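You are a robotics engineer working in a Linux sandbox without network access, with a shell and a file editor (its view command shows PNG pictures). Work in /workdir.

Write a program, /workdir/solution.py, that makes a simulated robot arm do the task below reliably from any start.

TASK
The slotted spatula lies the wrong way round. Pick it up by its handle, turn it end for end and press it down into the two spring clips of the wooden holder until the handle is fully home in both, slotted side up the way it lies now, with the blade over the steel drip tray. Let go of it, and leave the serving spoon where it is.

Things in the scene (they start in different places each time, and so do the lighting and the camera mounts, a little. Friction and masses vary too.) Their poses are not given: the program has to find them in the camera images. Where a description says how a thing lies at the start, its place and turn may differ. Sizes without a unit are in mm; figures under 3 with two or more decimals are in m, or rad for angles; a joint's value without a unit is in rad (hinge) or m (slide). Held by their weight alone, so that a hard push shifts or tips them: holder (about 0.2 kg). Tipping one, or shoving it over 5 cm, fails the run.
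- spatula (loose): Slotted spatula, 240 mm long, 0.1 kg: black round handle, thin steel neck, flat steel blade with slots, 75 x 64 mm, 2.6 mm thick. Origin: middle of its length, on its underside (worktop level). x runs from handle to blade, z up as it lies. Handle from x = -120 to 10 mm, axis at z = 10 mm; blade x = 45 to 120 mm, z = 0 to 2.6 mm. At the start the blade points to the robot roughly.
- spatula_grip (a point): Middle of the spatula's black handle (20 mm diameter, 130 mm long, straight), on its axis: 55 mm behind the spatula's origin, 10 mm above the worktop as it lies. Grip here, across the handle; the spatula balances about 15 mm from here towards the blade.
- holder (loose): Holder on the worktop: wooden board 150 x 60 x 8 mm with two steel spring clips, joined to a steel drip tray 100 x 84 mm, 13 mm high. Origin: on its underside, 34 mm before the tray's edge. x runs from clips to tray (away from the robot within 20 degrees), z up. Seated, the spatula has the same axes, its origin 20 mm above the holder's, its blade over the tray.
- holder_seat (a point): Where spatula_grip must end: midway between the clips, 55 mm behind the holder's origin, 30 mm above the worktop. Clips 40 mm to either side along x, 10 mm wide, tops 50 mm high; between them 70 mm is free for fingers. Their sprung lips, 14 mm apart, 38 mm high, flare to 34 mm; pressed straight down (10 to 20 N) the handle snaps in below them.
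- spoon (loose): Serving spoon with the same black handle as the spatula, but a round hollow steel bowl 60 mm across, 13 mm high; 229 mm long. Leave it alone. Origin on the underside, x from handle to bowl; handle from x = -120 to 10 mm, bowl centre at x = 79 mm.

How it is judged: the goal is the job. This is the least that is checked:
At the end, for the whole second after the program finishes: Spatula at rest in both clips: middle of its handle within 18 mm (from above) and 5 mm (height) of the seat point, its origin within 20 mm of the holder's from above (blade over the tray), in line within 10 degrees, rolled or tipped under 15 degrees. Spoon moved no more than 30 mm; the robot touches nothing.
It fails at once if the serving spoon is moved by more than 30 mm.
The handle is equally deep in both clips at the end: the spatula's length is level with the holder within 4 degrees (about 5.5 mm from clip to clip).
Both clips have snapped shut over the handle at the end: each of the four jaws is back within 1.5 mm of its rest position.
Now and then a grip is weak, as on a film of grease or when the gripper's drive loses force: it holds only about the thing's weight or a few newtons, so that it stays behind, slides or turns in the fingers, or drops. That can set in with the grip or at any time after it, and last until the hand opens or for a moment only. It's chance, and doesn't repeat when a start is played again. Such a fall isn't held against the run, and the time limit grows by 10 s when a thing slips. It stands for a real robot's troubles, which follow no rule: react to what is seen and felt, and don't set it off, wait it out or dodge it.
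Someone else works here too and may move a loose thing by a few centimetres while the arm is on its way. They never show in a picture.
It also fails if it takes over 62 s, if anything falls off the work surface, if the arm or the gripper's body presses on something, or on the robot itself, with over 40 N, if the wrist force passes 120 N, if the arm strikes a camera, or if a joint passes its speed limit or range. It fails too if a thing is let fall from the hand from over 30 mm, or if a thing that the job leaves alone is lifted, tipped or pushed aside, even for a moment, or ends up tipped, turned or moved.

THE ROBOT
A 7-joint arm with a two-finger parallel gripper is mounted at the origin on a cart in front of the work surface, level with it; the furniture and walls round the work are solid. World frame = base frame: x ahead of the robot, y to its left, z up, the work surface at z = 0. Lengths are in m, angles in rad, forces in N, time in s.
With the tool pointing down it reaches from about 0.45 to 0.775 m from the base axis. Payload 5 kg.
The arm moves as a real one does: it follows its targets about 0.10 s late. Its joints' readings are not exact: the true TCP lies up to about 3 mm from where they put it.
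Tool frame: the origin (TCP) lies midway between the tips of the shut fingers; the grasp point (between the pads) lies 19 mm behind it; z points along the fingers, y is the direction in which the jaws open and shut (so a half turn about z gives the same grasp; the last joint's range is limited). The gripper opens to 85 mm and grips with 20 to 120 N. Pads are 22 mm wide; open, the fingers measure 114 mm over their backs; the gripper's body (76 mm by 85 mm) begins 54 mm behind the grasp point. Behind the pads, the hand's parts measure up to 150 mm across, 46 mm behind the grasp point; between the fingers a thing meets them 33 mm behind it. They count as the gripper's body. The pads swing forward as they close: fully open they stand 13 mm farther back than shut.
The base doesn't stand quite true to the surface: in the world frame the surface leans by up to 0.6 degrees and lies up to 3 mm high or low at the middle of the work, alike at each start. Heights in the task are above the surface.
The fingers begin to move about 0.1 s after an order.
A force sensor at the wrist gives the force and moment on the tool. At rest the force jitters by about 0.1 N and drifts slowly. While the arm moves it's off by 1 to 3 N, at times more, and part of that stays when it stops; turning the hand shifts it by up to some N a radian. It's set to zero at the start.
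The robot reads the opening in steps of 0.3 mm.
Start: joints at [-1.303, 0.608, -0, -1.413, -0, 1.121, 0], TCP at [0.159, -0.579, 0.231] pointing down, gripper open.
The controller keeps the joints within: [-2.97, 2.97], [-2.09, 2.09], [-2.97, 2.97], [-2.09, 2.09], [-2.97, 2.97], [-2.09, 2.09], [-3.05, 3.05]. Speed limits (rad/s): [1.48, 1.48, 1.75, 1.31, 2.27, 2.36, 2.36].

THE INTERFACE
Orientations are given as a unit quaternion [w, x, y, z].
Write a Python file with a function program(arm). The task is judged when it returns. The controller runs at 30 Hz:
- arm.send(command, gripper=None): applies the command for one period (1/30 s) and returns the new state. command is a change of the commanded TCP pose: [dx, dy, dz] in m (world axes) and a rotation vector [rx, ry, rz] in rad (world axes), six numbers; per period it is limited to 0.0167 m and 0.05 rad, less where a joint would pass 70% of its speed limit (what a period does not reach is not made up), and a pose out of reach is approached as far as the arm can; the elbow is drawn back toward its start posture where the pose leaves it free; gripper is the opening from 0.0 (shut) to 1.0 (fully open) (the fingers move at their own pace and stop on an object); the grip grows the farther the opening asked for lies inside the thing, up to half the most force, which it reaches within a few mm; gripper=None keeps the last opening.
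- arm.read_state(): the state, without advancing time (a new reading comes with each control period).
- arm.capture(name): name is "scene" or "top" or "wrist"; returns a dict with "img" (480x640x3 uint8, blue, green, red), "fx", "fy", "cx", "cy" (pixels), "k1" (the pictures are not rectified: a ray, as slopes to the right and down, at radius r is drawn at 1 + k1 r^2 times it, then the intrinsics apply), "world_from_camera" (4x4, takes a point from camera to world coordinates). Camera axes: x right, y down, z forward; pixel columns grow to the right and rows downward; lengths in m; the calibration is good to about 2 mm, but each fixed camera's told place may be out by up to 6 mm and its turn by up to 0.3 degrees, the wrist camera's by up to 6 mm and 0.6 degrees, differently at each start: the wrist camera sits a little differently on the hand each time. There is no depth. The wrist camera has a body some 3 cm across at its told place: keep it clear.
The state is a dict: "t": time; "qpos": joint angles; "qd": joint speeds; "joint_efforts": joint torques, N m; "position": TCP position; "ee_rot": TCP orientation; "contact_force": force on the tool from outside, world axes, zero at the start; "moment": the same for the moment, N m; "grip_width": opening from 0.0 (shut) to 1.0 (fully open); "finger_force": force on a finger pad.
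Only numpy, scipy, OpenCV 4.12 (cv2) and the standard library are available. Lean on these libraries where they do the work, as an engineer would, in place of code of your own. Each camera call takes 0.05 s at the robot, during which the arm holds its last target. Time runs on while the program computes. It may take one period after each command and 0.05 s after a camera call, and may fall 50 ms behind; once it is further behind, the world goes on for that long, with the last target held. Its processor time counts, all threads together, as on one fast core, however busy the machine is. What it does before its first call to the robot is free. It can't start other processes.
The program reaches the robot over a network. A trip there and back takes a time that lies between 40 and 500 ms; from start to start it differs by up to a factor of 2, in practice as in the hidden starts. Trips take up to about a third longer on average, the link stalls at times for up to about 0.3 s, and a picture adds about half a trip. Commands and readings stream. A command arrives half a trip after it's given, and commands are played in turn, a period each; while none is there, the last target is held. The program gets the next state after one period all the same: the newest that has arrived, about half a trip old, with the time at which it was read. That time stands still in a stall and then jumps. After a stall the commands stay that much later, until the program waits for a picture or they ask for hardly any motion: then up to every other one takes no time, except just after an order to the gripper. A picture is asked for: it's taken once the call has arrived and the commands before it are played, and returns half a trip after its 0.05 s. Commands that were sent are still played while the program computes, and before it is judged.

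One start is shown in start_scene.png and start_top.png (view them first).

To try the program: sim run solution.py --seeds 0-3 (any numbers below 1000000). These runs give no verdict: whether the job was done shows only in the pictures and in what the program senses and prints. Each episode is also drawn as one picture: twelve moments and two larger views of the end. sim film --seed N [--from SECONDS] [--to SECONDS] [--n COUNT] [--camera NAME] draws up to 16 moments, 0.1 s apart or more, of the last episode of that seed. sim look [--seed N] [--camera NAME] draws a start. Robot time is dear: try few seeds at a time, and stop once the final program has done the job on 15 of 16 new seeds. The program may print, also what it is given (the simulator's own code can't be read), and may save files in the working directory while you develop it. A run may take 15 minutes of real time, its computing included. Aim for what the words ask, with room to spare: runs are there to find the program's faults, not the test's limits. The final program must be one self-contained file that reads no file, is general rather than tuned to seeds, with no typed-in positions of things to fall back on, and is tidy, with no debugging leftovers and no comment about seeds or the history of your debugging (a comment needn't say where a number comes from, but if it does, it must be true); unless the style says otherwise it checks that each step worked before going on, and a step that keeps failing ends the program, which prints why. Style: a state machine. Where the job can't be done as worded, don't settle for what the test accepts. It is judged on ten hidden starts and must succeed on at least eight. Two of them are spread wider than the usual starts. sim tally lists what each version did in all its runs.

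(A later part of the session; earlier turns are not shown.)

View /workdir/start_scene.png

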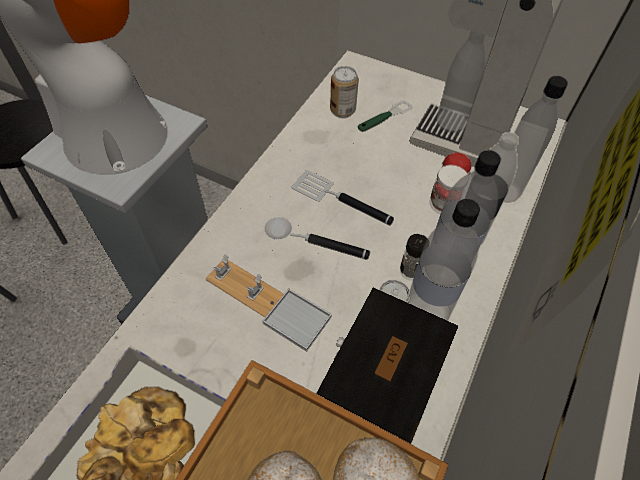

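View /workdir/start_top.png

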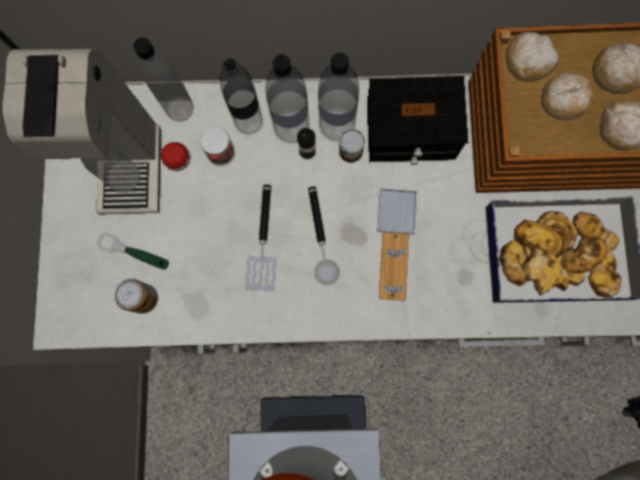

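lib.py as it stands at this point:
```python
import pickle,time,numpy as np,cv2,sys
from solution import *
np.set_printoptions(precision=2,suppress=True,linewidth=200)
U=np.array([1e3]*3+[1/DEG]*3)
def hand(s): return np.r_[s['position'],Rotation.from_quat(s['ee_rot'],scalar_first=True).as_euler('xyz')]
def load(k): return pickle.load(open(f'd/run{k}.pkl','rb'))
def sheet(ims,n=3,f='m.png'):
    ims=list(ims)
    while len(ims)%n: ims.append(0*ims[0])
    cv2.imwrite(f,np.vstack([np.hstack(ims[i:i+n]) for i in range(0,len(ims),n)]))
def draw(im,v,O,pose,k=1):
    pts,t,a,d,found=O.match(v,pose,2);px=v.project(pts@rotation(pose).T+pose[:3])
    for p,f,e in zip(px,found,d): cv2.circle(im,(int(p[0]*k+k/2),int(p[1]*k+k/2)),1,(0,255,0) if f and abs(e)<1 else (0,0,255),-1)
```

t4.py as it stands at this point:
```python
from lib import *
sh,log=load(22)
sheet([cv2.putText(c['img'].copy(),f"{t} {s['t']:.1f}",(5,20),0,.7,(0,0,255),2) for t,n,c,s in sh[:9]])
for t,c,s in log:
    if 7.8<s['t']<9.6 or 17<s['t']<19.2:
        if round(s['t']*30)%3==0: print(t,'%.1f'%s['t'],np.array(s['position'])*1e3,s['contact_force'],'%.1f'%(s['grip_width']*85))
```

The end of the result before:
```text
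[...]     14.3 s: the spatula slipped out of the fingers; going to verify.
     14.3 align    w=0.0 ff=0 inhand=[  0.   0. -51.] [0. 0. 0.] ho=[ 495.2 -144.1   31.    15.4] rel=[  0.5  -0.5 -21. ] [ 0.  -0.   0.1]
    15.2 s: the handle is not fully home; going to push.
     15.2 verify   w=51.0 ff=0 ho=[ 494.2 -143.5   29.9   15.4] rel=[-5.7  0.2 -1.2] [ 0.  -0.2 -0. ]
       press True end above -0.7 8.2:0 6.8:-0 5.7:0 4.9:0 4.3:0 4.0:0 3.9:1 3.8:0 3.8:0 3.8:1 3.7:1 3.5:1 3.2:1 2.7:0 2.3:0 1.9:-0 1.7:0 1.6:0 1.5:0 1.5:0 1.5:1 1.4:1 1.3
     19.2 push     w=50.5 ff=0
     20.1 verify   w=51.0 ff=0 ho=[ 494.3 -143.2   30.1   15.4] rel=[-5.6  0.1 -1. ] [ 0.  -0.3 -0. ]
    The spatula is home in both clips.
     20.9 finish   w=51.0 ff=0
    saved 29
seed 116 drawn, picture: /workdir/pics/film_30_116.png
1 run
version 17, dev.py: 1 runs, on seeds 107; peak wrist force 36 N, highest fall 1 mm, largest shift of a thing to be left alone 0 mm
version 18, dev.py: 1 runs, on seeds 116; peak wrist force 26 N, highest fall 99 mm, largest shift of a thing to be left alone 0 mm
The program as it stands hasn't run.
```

```bash
cd /workdir; python3 -m py_compile solution.py; awk 'length>116' solution.py; sim run solution.py --seeds 2000-2007
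```

```text
seed 2000: ran (60.87 s, 2.27 s of it while the program computed)
  peaks (forces smoothed over 0.04 s; joint_speed as a share of its limit): {'wrist_N': 7.78, 'joint_speed': 0.59}; upsets: ['spatula was moved 18 mm at 2.6 s']
  printed:
    12.5 s: the spatula could not be gripped squarely; going to put_down.
    29.6 s: the spatula could not be gripped squarely; going to put_down.
    44.6 s: the spatula could not be gripped squarely; going to put_down.
    Giving up: the spatula could not be gripped squarely.
seed 2001: ran (24.05 s, 1.57 s of it while the program computed)
  peaks (forces smoothed over 0.04 s; joint_speed as a share of its limit): {'wrist_N': 36.4, 'joint_speed': 0.56}
  printed:
    The spatula is home in both clips.
seed 2002: ran (23.55 s, 1.13 s of it while the program computed)
  peaks (forces smoothed over 0.04 s; joint_speed as a share of its limit): {'wrist_N': 34.82, 'joint_speed': 0.56}
  printed:
    The spatula is home in both clips.
seed 2003: ran (41.16 s, 2.16 s of it while the program computed)
  peaks (forces smoothed over 0.04 s; joint_speed as a share of its limit): {'wrist_N': 36.25, 'joint_speed': 0.56}
  printed:
    14.0 s: the spatula shifted in the fingers; going to put_down.
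    The spatula is home in both clips.
seed 2004: ran (29.57 s, 3.12 s of it while the program computed)
  peaks (forces smoothed over 0.04 s; joint_speed as a share of its limit): {'wrist_N': 36.02, 'joint_speed': 0.56}; upsets: ['spatula was moved 35 mm at 3.8 s']
  printed:
    8.0 s: the spatula has moved; going to approach.
    The spatula is home in both clips.
seed 2005: ran (26.82 s, 1.4 s of it while the program computed)
  peaks (forces smoothed over 0.04 s; joint_speed as a share of its limit): {'wrist_N': 40.02, 'joint_speed': 0.55}; upsets: ['spatula was moved 27 mm at 3.0 s']
  printed:
    8.4 s: the spatula slipped out of the fingers; going to approach.
    The spatula is home in both clips.
seed 2006: ran (25.67 s, 1.19 s of it while the program computed)
  peaks (forces smoothed over 0.04 s; joint_speed as a share of its limit): {'wrist_N': 30.47, 'joint_speed': 0.63}; upsets: ['spatula was moved 24 mm at 2.8 s']
  printed:
    The spatula is home in both clips.
seed 2007: ran (24.15 s, 0.96 s of it while the program computed)
  peaks (forces smoothed over 0.04 s; joint_speed as a share of its limit): {'wrist_N': 35.88, 'joint_speed': 0.54}; upsets: ['spatula was moved 34 mm at 3.7 s']
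  printed:
    The spatula is home in both clips.
seed 2000 drawn, picture: /workdir/pics/film_38_2000.png
seed 2001 drawn, picture: /workdir/pics/film_38_2001.png
seed 2002 drawn, picture: /workdir/pics/film_38_2002.png
seed 2003 drawn, picture: /workdir/pics/film_38_2003.png
seed 2004 drawn, picture: /workdir/pics/film_38_2004.png
seed 2005 drawn, picture: /workdir/pics/film_38_2005.png
seed 2006 drawn, picture: /workdir/pics/film_38_2006.png
seed 2007 drawn, picture: /workdir/pics/film_38_2007.png
8 run
```

View /workdir/pics/film_38_2000.png

```bash
cd /workdir; sim tally | tail -2; sim film --seed 2003 --from 9 --to 20 --n 12; sim film --seed 2000 --from 3 --to 20 --n 12 --camera wrist
```

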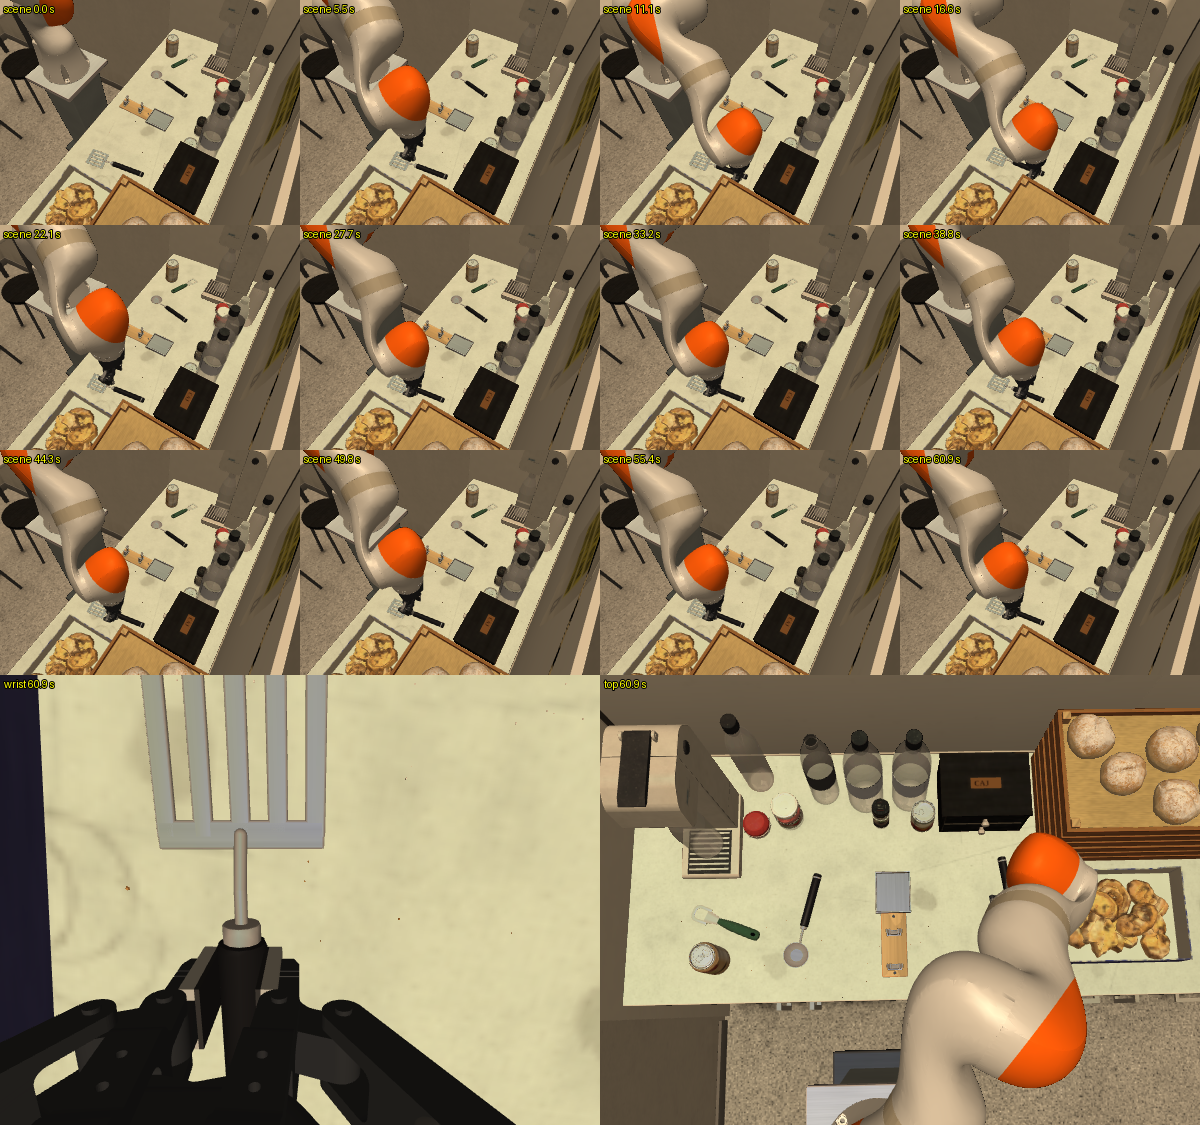

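```text
version 18, dev.py: 1 runs, on seeds 116; peak wrist force 26 N, highest fall 99 mm, largest shift of a thing to be left alone 0 mm
version 19, solution.py as it stands: 8 runs, on seeds 2000-2007; peak wrist force 40 N, highest fall 2 mm, largest shift of a thing to be left alone 2 mm
picture: /workdir/pics/part_2_2003.png
picture: /workdir/pics/part_3_2000.png
```

View /workdir/pics/part_2_2003.png

```bash
cd /workdir; cat > x_s.txt <<'E'
def extra(job,rec):
    job.grasp=lambda: None
E
cat solution.py harness.txt x_s.txt > dev.py; sim run dev.py --seeds 2000 | cut -c1-200; cat > t4.py <<'E'
from lib import *
import glob
k=max(int(f[5:-4]) for f in glob.glob('d/run*'))
sh,_=load(k);t,n,c,s=sh[-1];h=hand(s);v=View(c);im=c['img'].copy()
ctr=(h[:3]-turned(h[5],[.04,0,0]))[:2]
for b,p in find_handles(v,ctr,(.2,.2),.01):
    print(round(b,2),p*U);a=v.project(np.array([moved(p,-.065)[:3],moved(p,.065)[:3]])).astype(int);cv2.line(im,tuple(a[0]),tuple(a[1]),(0,0,255),1)
cv2.imwrite('m.png',cv2.resize(im,None,fx=2,fy=2))
E
python3 t4.py
```

View /workdir/m.png

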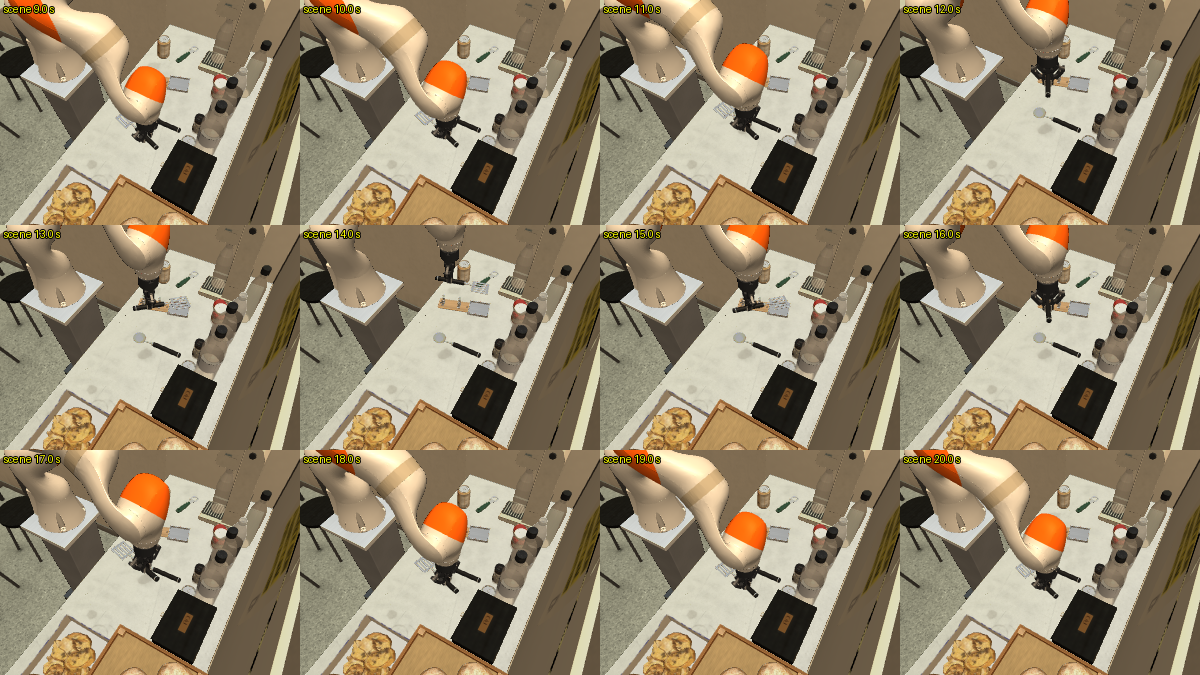

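```text
seed 2000: ran (6.58 s, 0.62 s of it while the program computed)
  peaks (forces smoothed over 0.04 s; joint_speed as a share of its limit): {'wrist_N': 2.46, 'joint_speed': 0.55}; upsets: ['spatula was moved 18 mm at 2.5 s']
  printed:
      0.5 survey   w=51.0 ff=0 sp=[ 601. -312.   10.    0.    0. -172.] q7=0.00 ho=[461. -45.  30.   0.   0.   0.] tilt=0.0
       room 7 [np.float64(-9.5), np.float64(-21.4), np.float64(-27.6), np.float64(-28.6), np.float64(-22.3)]
      4.7 approach w=51.0 ff=0 sp=[ 614.9 -312.5   10.9   -0.3    0.2 -170.7] q7=2.41 grip=-38,0.33 mount=[ 0.5  0.4 -0.7]
    saved 30
seed 2000 drawn, picture: /workdir/pics/film_39_2000.png
1 run
0.88 [ 618.97 -312.06   10.      0.      0.      8.  ]
0.76 [ 411.97 -477.06   10.      0.      0.     92.  ]
0.62 [ 606.97 -432.06   10.      0.      0.     92.  ]
0.57 [ 693.97 -345.06   10.      0.      0.      0.  ]
0.56 [ 606.97 -474.06   10.      0.      0.     88.  ]
```

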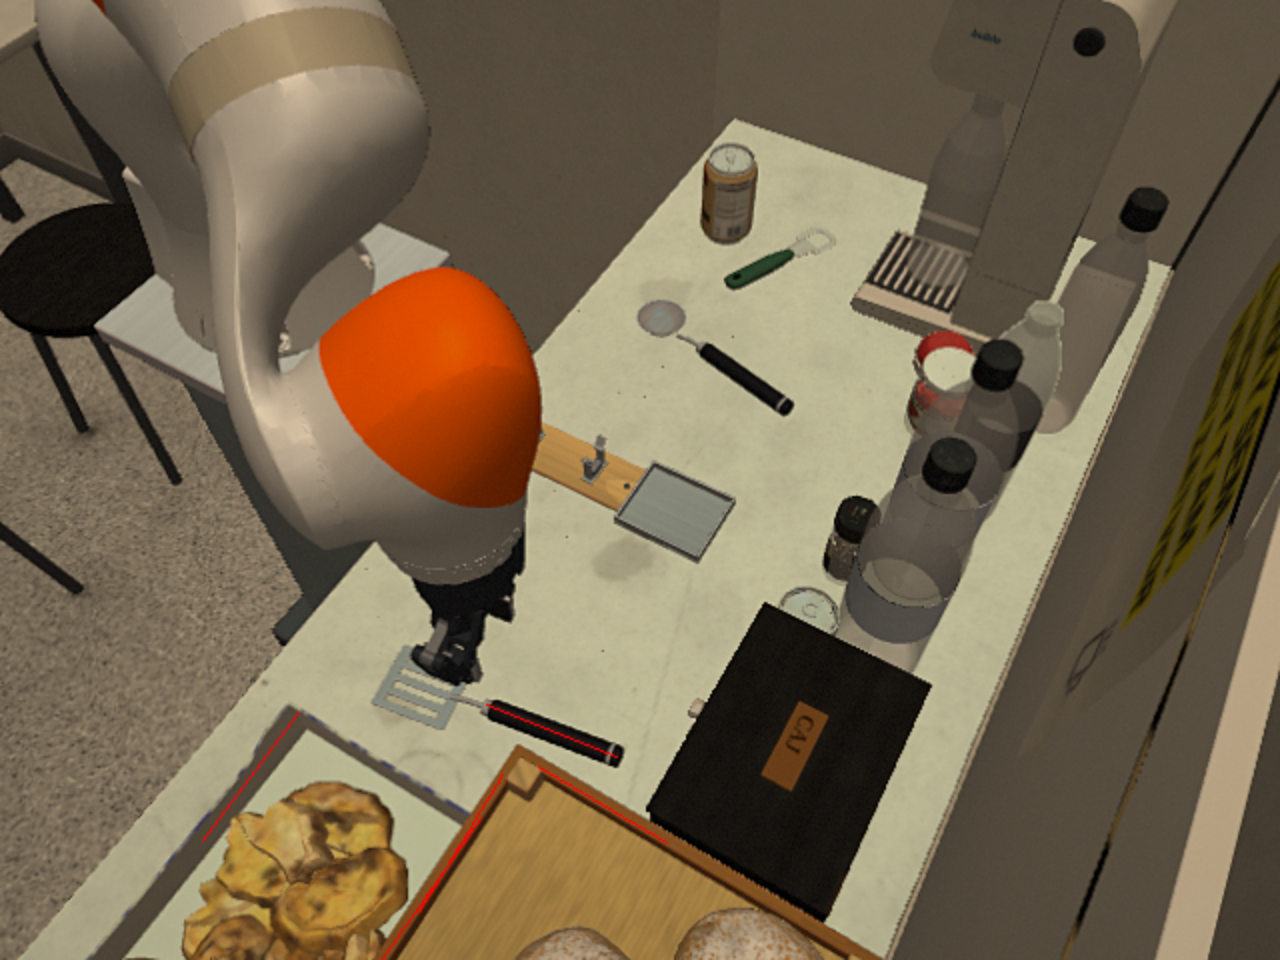

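```bash
cd /workdir; cat > t13.py <<'E'
from lib import *
import glob
D=pickle.load(open('d/probe.pkl','rb'));rows=[]
def feats(v,s,tag):
    for b,p in search_bars(v, DARK, HANDLE_SIZE, .01,WORK_CENTRE,(.25,.55),np.arange(0, 180, 4) * DEG, count=12):
        if b<.5 or same_handle(s,p): continue
        a=v.plan(p,np.arange(-50,51,5)*MM,np.array([-3,0,3])*MM);e=v.plan(p,np.array([-90,-85,-80,80,85,90])*MM,np.array([-7,0,7])*MM)[...,DARK]
        real=.45<p[0]<.72 and -.36<p[1]<.3 and abs(np.sin(p[5]))<.7
        rows.append((real,b,np.nanmedian(a[...,DARK]),np.nanmedian(a[...,WOOD]),np.nanmedian(e[:,:3]),np.nanmedian(e[:,3:]),p[0],p[1],tag))
for k in range(100,140):
    d=D['scene'];d['img']=cv2.imread(f'scenes/{k}.png');v=View(d);feats(v,find_spatula(v,WORK_CENTRE,WORK_SPAN),k)
for k in (24,25,26,29,30):
    for t,n,c,s in load(k)[0]:
        if t=='approach' and n=='scene':
            v=View(c);sp=find_spatula(v,WORK_CENTRE,WORK_SPAN)
            if sp is not None: feats(v,sp,k)
r=np.array(rows,float);R=r[r[:,0]>0];F=r[r[:,0]==0]
print(len(R),len(F));print('real min',R.min(0),'\nmax',R.max(0));print(R[np.argsort(R[:,1])][:8])
ok=(np.maximum(F[:,4],F[:,5])<.45)&(F[:,3]<.35);print('false passing',ok.sum());print(F[ok][np.argsort(-F[ok][:,1])][:25])
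print('real failing',R[~((np.maximum(R[:,4],R[:,5])<.45)&(R[:,3]<.35))])
E
python3 t13.py 2>&1 | grep -v -i warn
cat solution.py harness.txt > dev.py; sim run dev.py --seeds 2003 | cut -c1-170
```

```bash
cd /workdir; python3 -c "
import cv2,numpy as np
o=[]
for s in range(2001,2008):
    im=cv2.imread(f'pics/film_38_{s}.png'); o.append(np.hstack([im[0:225,0:300],im[0:225,600:900],im[0:225,900:1200],im[450:675,900:1200],cv2.resize(im[675:,:600],(300,225)),cv2.resize(im[675:,600:],(300,225))]))
cv2.imwrite('m2.png',np.vstack(o))"
```

View /workdir/m2.png

```text
  rows.append((real,b,np.nanmedian(a[...,DARK]),np.nanmedian(a[...,WOOD]),np.nanmedian(e[:,:3]),np.nanmedian(e[:,3:]),p[0],p[1],tag))
118 316
real min [ 1.    0.5   0.55 -0.12 -0.03 -0.02  0.51 -0.35 24.  ] 
max [  1.     0.89   0.91   0.85   0.92   0.91   0.72   0.23 139.  ]
[[  1.     0.5    0.85   0.06   0.86  -0.01   0.68   0.23 116.  ]
 [  1.     0.5    0.85   0.    -0.01   0.87   0.68   0.1   25.  ]
 [  1.     0.51   0.63   0.79   0.02   0.51   0.7   -0.34 123.  ]
 [  1.     0.52   0.71   0.02   0.7    0.01   0.65  -0.18 118.  ]
 [  1.     0.52   0.55   0.82   0.52   0.02   0.69  -0.35 104.  ]
 [  1.     0.52   0.68  -0.01  -0.     0.67   0.66  -0.05 127.  ]
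 [  1.     0.52   0.66   0.     0.67   0.     0.64  -0.25 117.  ]
 [  1.     0.53   0.56   0.85   0.55   0.02   0.69  -0.33 114.  ]]
false passing 49
[[  0.     0.69   0.73  -0.1   -0.01   0.08   0.57   0.43 134.  ]
 [  0.     0.69   0.65  -0.07  -0.     0.1    0.56   0.44 126.  ]
 [  0.     0.68   0.71  -0.12   0.01   0.12   0.51   0.4  136.  ]
 [  0.     0.67   0.72  -0.13   0.03   0.03   0.51   0.39 103.  ]
 [  0.     0.67   0.72  -0.13   0.02   0.08   0.53   0.37 108.  ]
 [  0.     0.67   0.72  -0.14   0.02   0.12   0.51   0.38 113.  ]
 [  0.     0.67   0.71  -0.17   0.    -0.     0.55   0.39 123.  ]
 [  0.     0.67   0.74  -0.12   0.01   0.03   0.52   0.36 128.  ]
 [  0.     0.67   0.72  -0.14   0.01   0.11   0.57   0.35 107.  ]
 [  0.     0.67   0.71  -0.13   0.01   0.11   0.5    0.38 105.  ]
 [  0.     0.66   0.73  -0.08   0.01   0.06   0.59   0.35 106.  ]
 [  0.     0.66   0.72  -0.15   0.02   0.11   0.52   0.38 133.  ]
 [  0.     0.66   0.72  -0.13   0.     0.1    0.55   0.38 138.  ]
 [  0.     0.66   0.7   -0.14   0.01   0.04   0.51   0.38 102.  ]
 [  0.     0.66   0.71  -0.17   0.01   0.1    0.54   0.39 129.  ]
 [  0.     0.66   0.64  -0.06   0.02   0.1    0.53   0.31 115.  ]
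 [  0.     0.66   0.71  -0.14   0.     0.11   0.58   0.4  100.  ]
 [  0.     0.66   0.72  -0.14   0.02   0.03   0.56   0.36 114.  ]
 [  0.     0.66   0.72  -0.14   0.01   0.04   0.52   0.35 119.  ]
 [  0.     0.66   0.62  -0.06  -0.02   0.     0.57   0.37 127.  ]
 [  0.     0.66   0.61  -0.04   0.01   0.04   0.52   0.36 117.  ]
 [  0.     0.66   0.75  -0.07   0.01   0.09   0.6    0.29 111.  ]
 [  0.     0.66   0.74  -0.09   0.02   0.13   0.57   0.35 132.  ]
 [  0.     0.66   0.72  -0.13   0.01   0.1    0.52   0.32  30.  ]
 [  0.     0.65   0.72  -0.14   0.02   0.     0.56   0.35 116.  ]]
real failing [[  1.     0.55   0.82   0.06   0.86   0.23   0.65   0.01 100.  ]
 [  1.     0.54   0.84   0.04   0.17   0.82   0.61   0.22 101.  ]
 [  1.     0.55   0.9   -0.1    0.9    0.21   0.51   0.16 102.  ]
 [  1.     0.55   0.9   -0.1    0.03   0.9    0.59   0.14 102.  ]
 [  1.     0.58   0.84  -0.     0.83   0.21   0.58  -0.04 103.  ]
 [  1.     0.58   0.61   0.82   0.02   0.51   0.67  -0.34 103.  ]
 [  1.     0.54   0.56   0.84   0.36   0.59   0.71  -0.34 103.  ]
 [  1.     0.56   0.84  -0.11   0.9   -0.     0.66   0.   104.  ]
 [  1.     0.55   0.87  -0.12   0.24   0.88   0.59  -0.   104.  ]
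 [  1.     0.52   0.55   0.82   0.52   0.02   0.69  -0.35 104.  ]
 [  1.     0.54   0.67   0.02   0.24   0.7    0.59  -0.22 105.  ]
 [  1.     0.56   0.88   0.01   0.87   0.19   0.61  -0.02 106.  ]
 [  1.     0.55   0.87   0.01   0.02   0.88   0.69  -0.03 106.  ]
 [  1.     0.56   0.86   0.01  -0.     0.87   0.7    0.14 107.  ]
 [  1.     0.55   0.87   0.     0.86   0.16   0.63   0.18 107.  ]
 [  1.     0.57   0.75   0.01   0.67   0.17   0.64  -0.08 109.  ]
 [  1.     0.57   0.9   -0.1    0.87   0.23   0.58   0.02 110.  ]
 [  1.     0.56   0.89  -0.1   -0.03   0.9    0.66   0.01 110.  ]
 [  1.     0.57   0.89  -0.04   0.92  -0.01   0.68  -0.07 111.  ]
 [  1.     0.57   0.89  -0.05   0.26   0.89   0.6   -0.07 111.  ]
 [  1.     0.56   0.81   0.02   0.22   0.82   0.56  -0.03 112.  ]
 [  1.     0.56   0.8    0.02   0.81  -0.01   0.64  -0.02 112.  ]
 [  1.     0.57   0.83   0.06   0.16   0.83   0.62  -0.22 114.  ]
 [  1.     0.53   0.56   0.85   0.55   0.02   0.69  -0.33 114.  ]
 [  1.     0.58   0.71   0.    -0.01   0.71   0.66   0.11 115.  ]
 [  1.     0.55   0.7   -0.     0.71   0.24   0.58   0.14 115.  ]
 [  1.     0.5    0.85   0.06   0.86  -0.01   0.68   0.23 116.  ]
 [  1.     0.57   0.67  -0.01   0.12   0.56   0.57  -0.26 117.  ]
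 [  1.     0.52   0.66   0.     0.67   0.     0.64  -0.25 117.  ]
 [  1.     0.58   0.71   0.02   0.24   0.73   0.57  -0.21 118.  ]
 [  1.     0.52   0.71   0.02   0.7    0.01   0.65  -0.18 118.  ]
 [  1.     0.56   0.82   0.     0.15   0.7    0.56  -0.22 119.  ]
 [  1.     0.85   0.82   0.01   0.89  -0.01   0.65  -0.22 120.  ]
 [  1.     0.57   0.79   0.01   0.8    0.18   0.61  -0.21 120.  ]
 [  1.     0.6    0.74  -0.05   0.2    0.53   0.6   -0.26 121.  ]
 [  1.     0.58   0.86   0.04   0.12   0.88   0.72  -0.05 122.  ]
 [  1.     0.55   0.86   0.05   0.87   0.2    0.64  -0.03 122.  ]
 [  1.     0.87   0.89  -0.09   0.9    0.03   0.67  -0.18 123.  ]
 [  1.     0.55   0.89  -0.08   0.18   0.87   0.63  -0.18 123.  ]
 [  1.     0.51   0.63   0.79   0.02   0.51   0.7   -0.34 123.  ]
 [  1.     0.58   0.85  -0.03   0.86   0.2    0.58  -0.18 124.  ]
 [  1.     0.56   0.84  -0.03   0.87   0.01   0.66  -0.18 124.  ]
 [  1.     0.56   0.67   0.02   0.13   0.67   0.55  -0.19 125.  ]
 [  1.     0.54   0.67   0.02   0.66  -0.     0.63  -0.18 125.  ]
 [  1.     0.57   0.72   0.     0.14   0.69   0.55   0.   126.  ]
 [  1.     0.57   0.68  -0.01   0.69   0.13   0.58  -0.01 127.  ]
 [  1.     0.52   0.68  -0.01  -0.     0.67   0.66  -0.05 127.  ]
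 [  1.     0.55   0.88  -0.1    0.2    0.88   0.54   0.   128.  ]
 [  1.     0.55   0.87  -0.09   0.89   0.01   0.62   0.01 128.  ]
 [  1.     0.59   0.88  -0.07   0.21   0.87   0.59  -0.2  129.  ]
 [  1.     0.58   0.62  -0.     0.13   0.61   0.61  -0.07 130.  ]
 [  1.     0.57   0.87   0.04   0.88   0.2    0.56  -0.02 131.  ]
 [  1.     0.55   0.87   0.04  -0.01   0.88   0.64  -0.03 131.  ]
 [  1.     0.54   0.85  -0.06   0.23   0.89   0.65  -0.03 132.  ]
 [  1.     0.55   0.81  -0.02   0.11   0.85   0.56  -0.17 133.  ]
 [  1.     0.54   0.82  -0.02   0.88   0.03   0.64  -0.14 133.  ]
 [  1.     0.59   0.84   0.05   0.89   0.23   0.56  -0.25 134.  ]
 [  1.     0.55   0.85   0.04   0.02   0.83   0.63  -0.28 134.  ]
 [  1.     0.56   0.68  -0.01  -0.01   0.69   0.69   0.11 135.  ]
 [  1.     0.55   0.69  -0.     0.62   0.17   0.61   0.13 135.  ]
 [  1.     0.61   0.85  -0.03   0.84   0.19   0.54  -0.21 136.  ]
 [  1.     0.59   0.85  -0.03  -0.01   0.87   0.61  -0.22 136.  ]
 [  1.     0.54   0.82   0.04   0.15   0.78   0.6    0.01 137.  ]
 [  1.     0.56   0.86  -0.09   0.     0.88   0.66   0.18 138.  ]
 [  1.     0.88   0.85   0.06   0.83   0.01   0.67  -0.23 139.  ]
 [  1.     0.56   0.84   0.05   0.89   0.25   0.63  -0.21 139.  ]
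 [  1.     0.56   0.86   0.03   0.83   0.19   0.61  -0.05  24.  ]
 [  1.     0.56   0.86   0.05   0.12   0.88   0.69  -0.06  24.  ]
 [  1.     0.57   0.86   0.04   0.83   0.19   0.61  -0.05  24.  ]
 [  1.     0.56   0.86   0.04   0.11   0.87   0.69  -0.06  24.  ]
 [  1.     0.76   0.86   0.01  -0.01   0.91   0.64   0.12  25.  ]
 [  1.     0.5    0.85   0.    -0.01   0.87   0.68   0.1   25.  ]
 [  1.     0.58   0.89  -0.04   0.25   0.89   0.55  -0.06  26.  ]
 [  1.     0.55   0.89  -0.02   0.88  -0.01   0.63  -0.05  26.  ]
 [  1.     0.66   0.86   0.06   0.91   0.03   0.58   0.22  29.  ]
 [  1.     0.57   0.55   0.84   0.5    0.58   0.69  -0.35  30.  ]
 [  1.     0.55   0.88  -0.05  -0.     0.9    0.62   0.14  30.  ]]
seed 2003: ran (22.76 s, 1.11 s of it while the program computed)
  peaks (forces smoothed over 0.04 s; joint_speed as a share of its limit): {'wrist_N': 36.08, 'joint_speed': 0.56}
  printed:
      0.5 survey   w=51.3 ff=0 sp=[ 598. -159.   10.    0.    0.  164.] q7=0.00 ho=[452.7 136.7  30.    0.    0.   18. ] tilt=0.0
       room 7 [np.float64(65.8), np.float64(61.7), np.float64(57.7), np.float64(53.2), np.float64(46.8)]
      5.9 approach w=51.0 ff=0 sp=[ 603.3 -158.1   12.7   -0.3    0.9  162.5] q7=-2.84 grip=0,0.6 mount=[ 3.2  2.3 -6.8]
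      8.9 grasp    w=17.6 ff=59 sp=[ 602.6 -158.3   10.8   -0.5    0.1  162.4] q7=-2.87
      9.9 lift     w=17.6 ff=59 inhand=[0.  0.4 6.3] [ 0.   0.2 -0.1]
     13.6 carry    w=17.6 ff=59 inhand=[-0.1  0.4  6.7] [ 0.   0.5 -0.1] ho=[457.7 138.2  31.9  17.3]
     15.0 align    w=17.6 ff=59 inhand=[-0.1  0.4  6.6] [ 0.   0.2 -0.2] ho=[457.5 137.8  30.5  17.3] rel=[ 0.3  0.3 38.3] [ 0.   0.2 -0. ]
       press True end above -0.8 19.1:0 19.0:0 18.4:1 17.0:1 16.0:1 15.3:6 14.1:10 13.3:11 12.5:11 11.4:10 10.5:9 9.6:8 8.5:6 7.6:5 6.6:4 5.6:2 4.6:0 3.6:-1 2.5:-1 1.7:-1
     19.2 insert   w=49.4 ff=0
     20.4 verify   w=51.0 ff=0 ho=[457.6 138.   30.6  17.5] rel=[ 0.  -0.1 -0. ] [0.  0.4 0. ]
    The spatula is home in both clips.
     21.1 finish   w=51.0 ff=0
    saved 31
seed 2003 drawn, picture: /workdir/pics/film_40_2003.png
1 run
```

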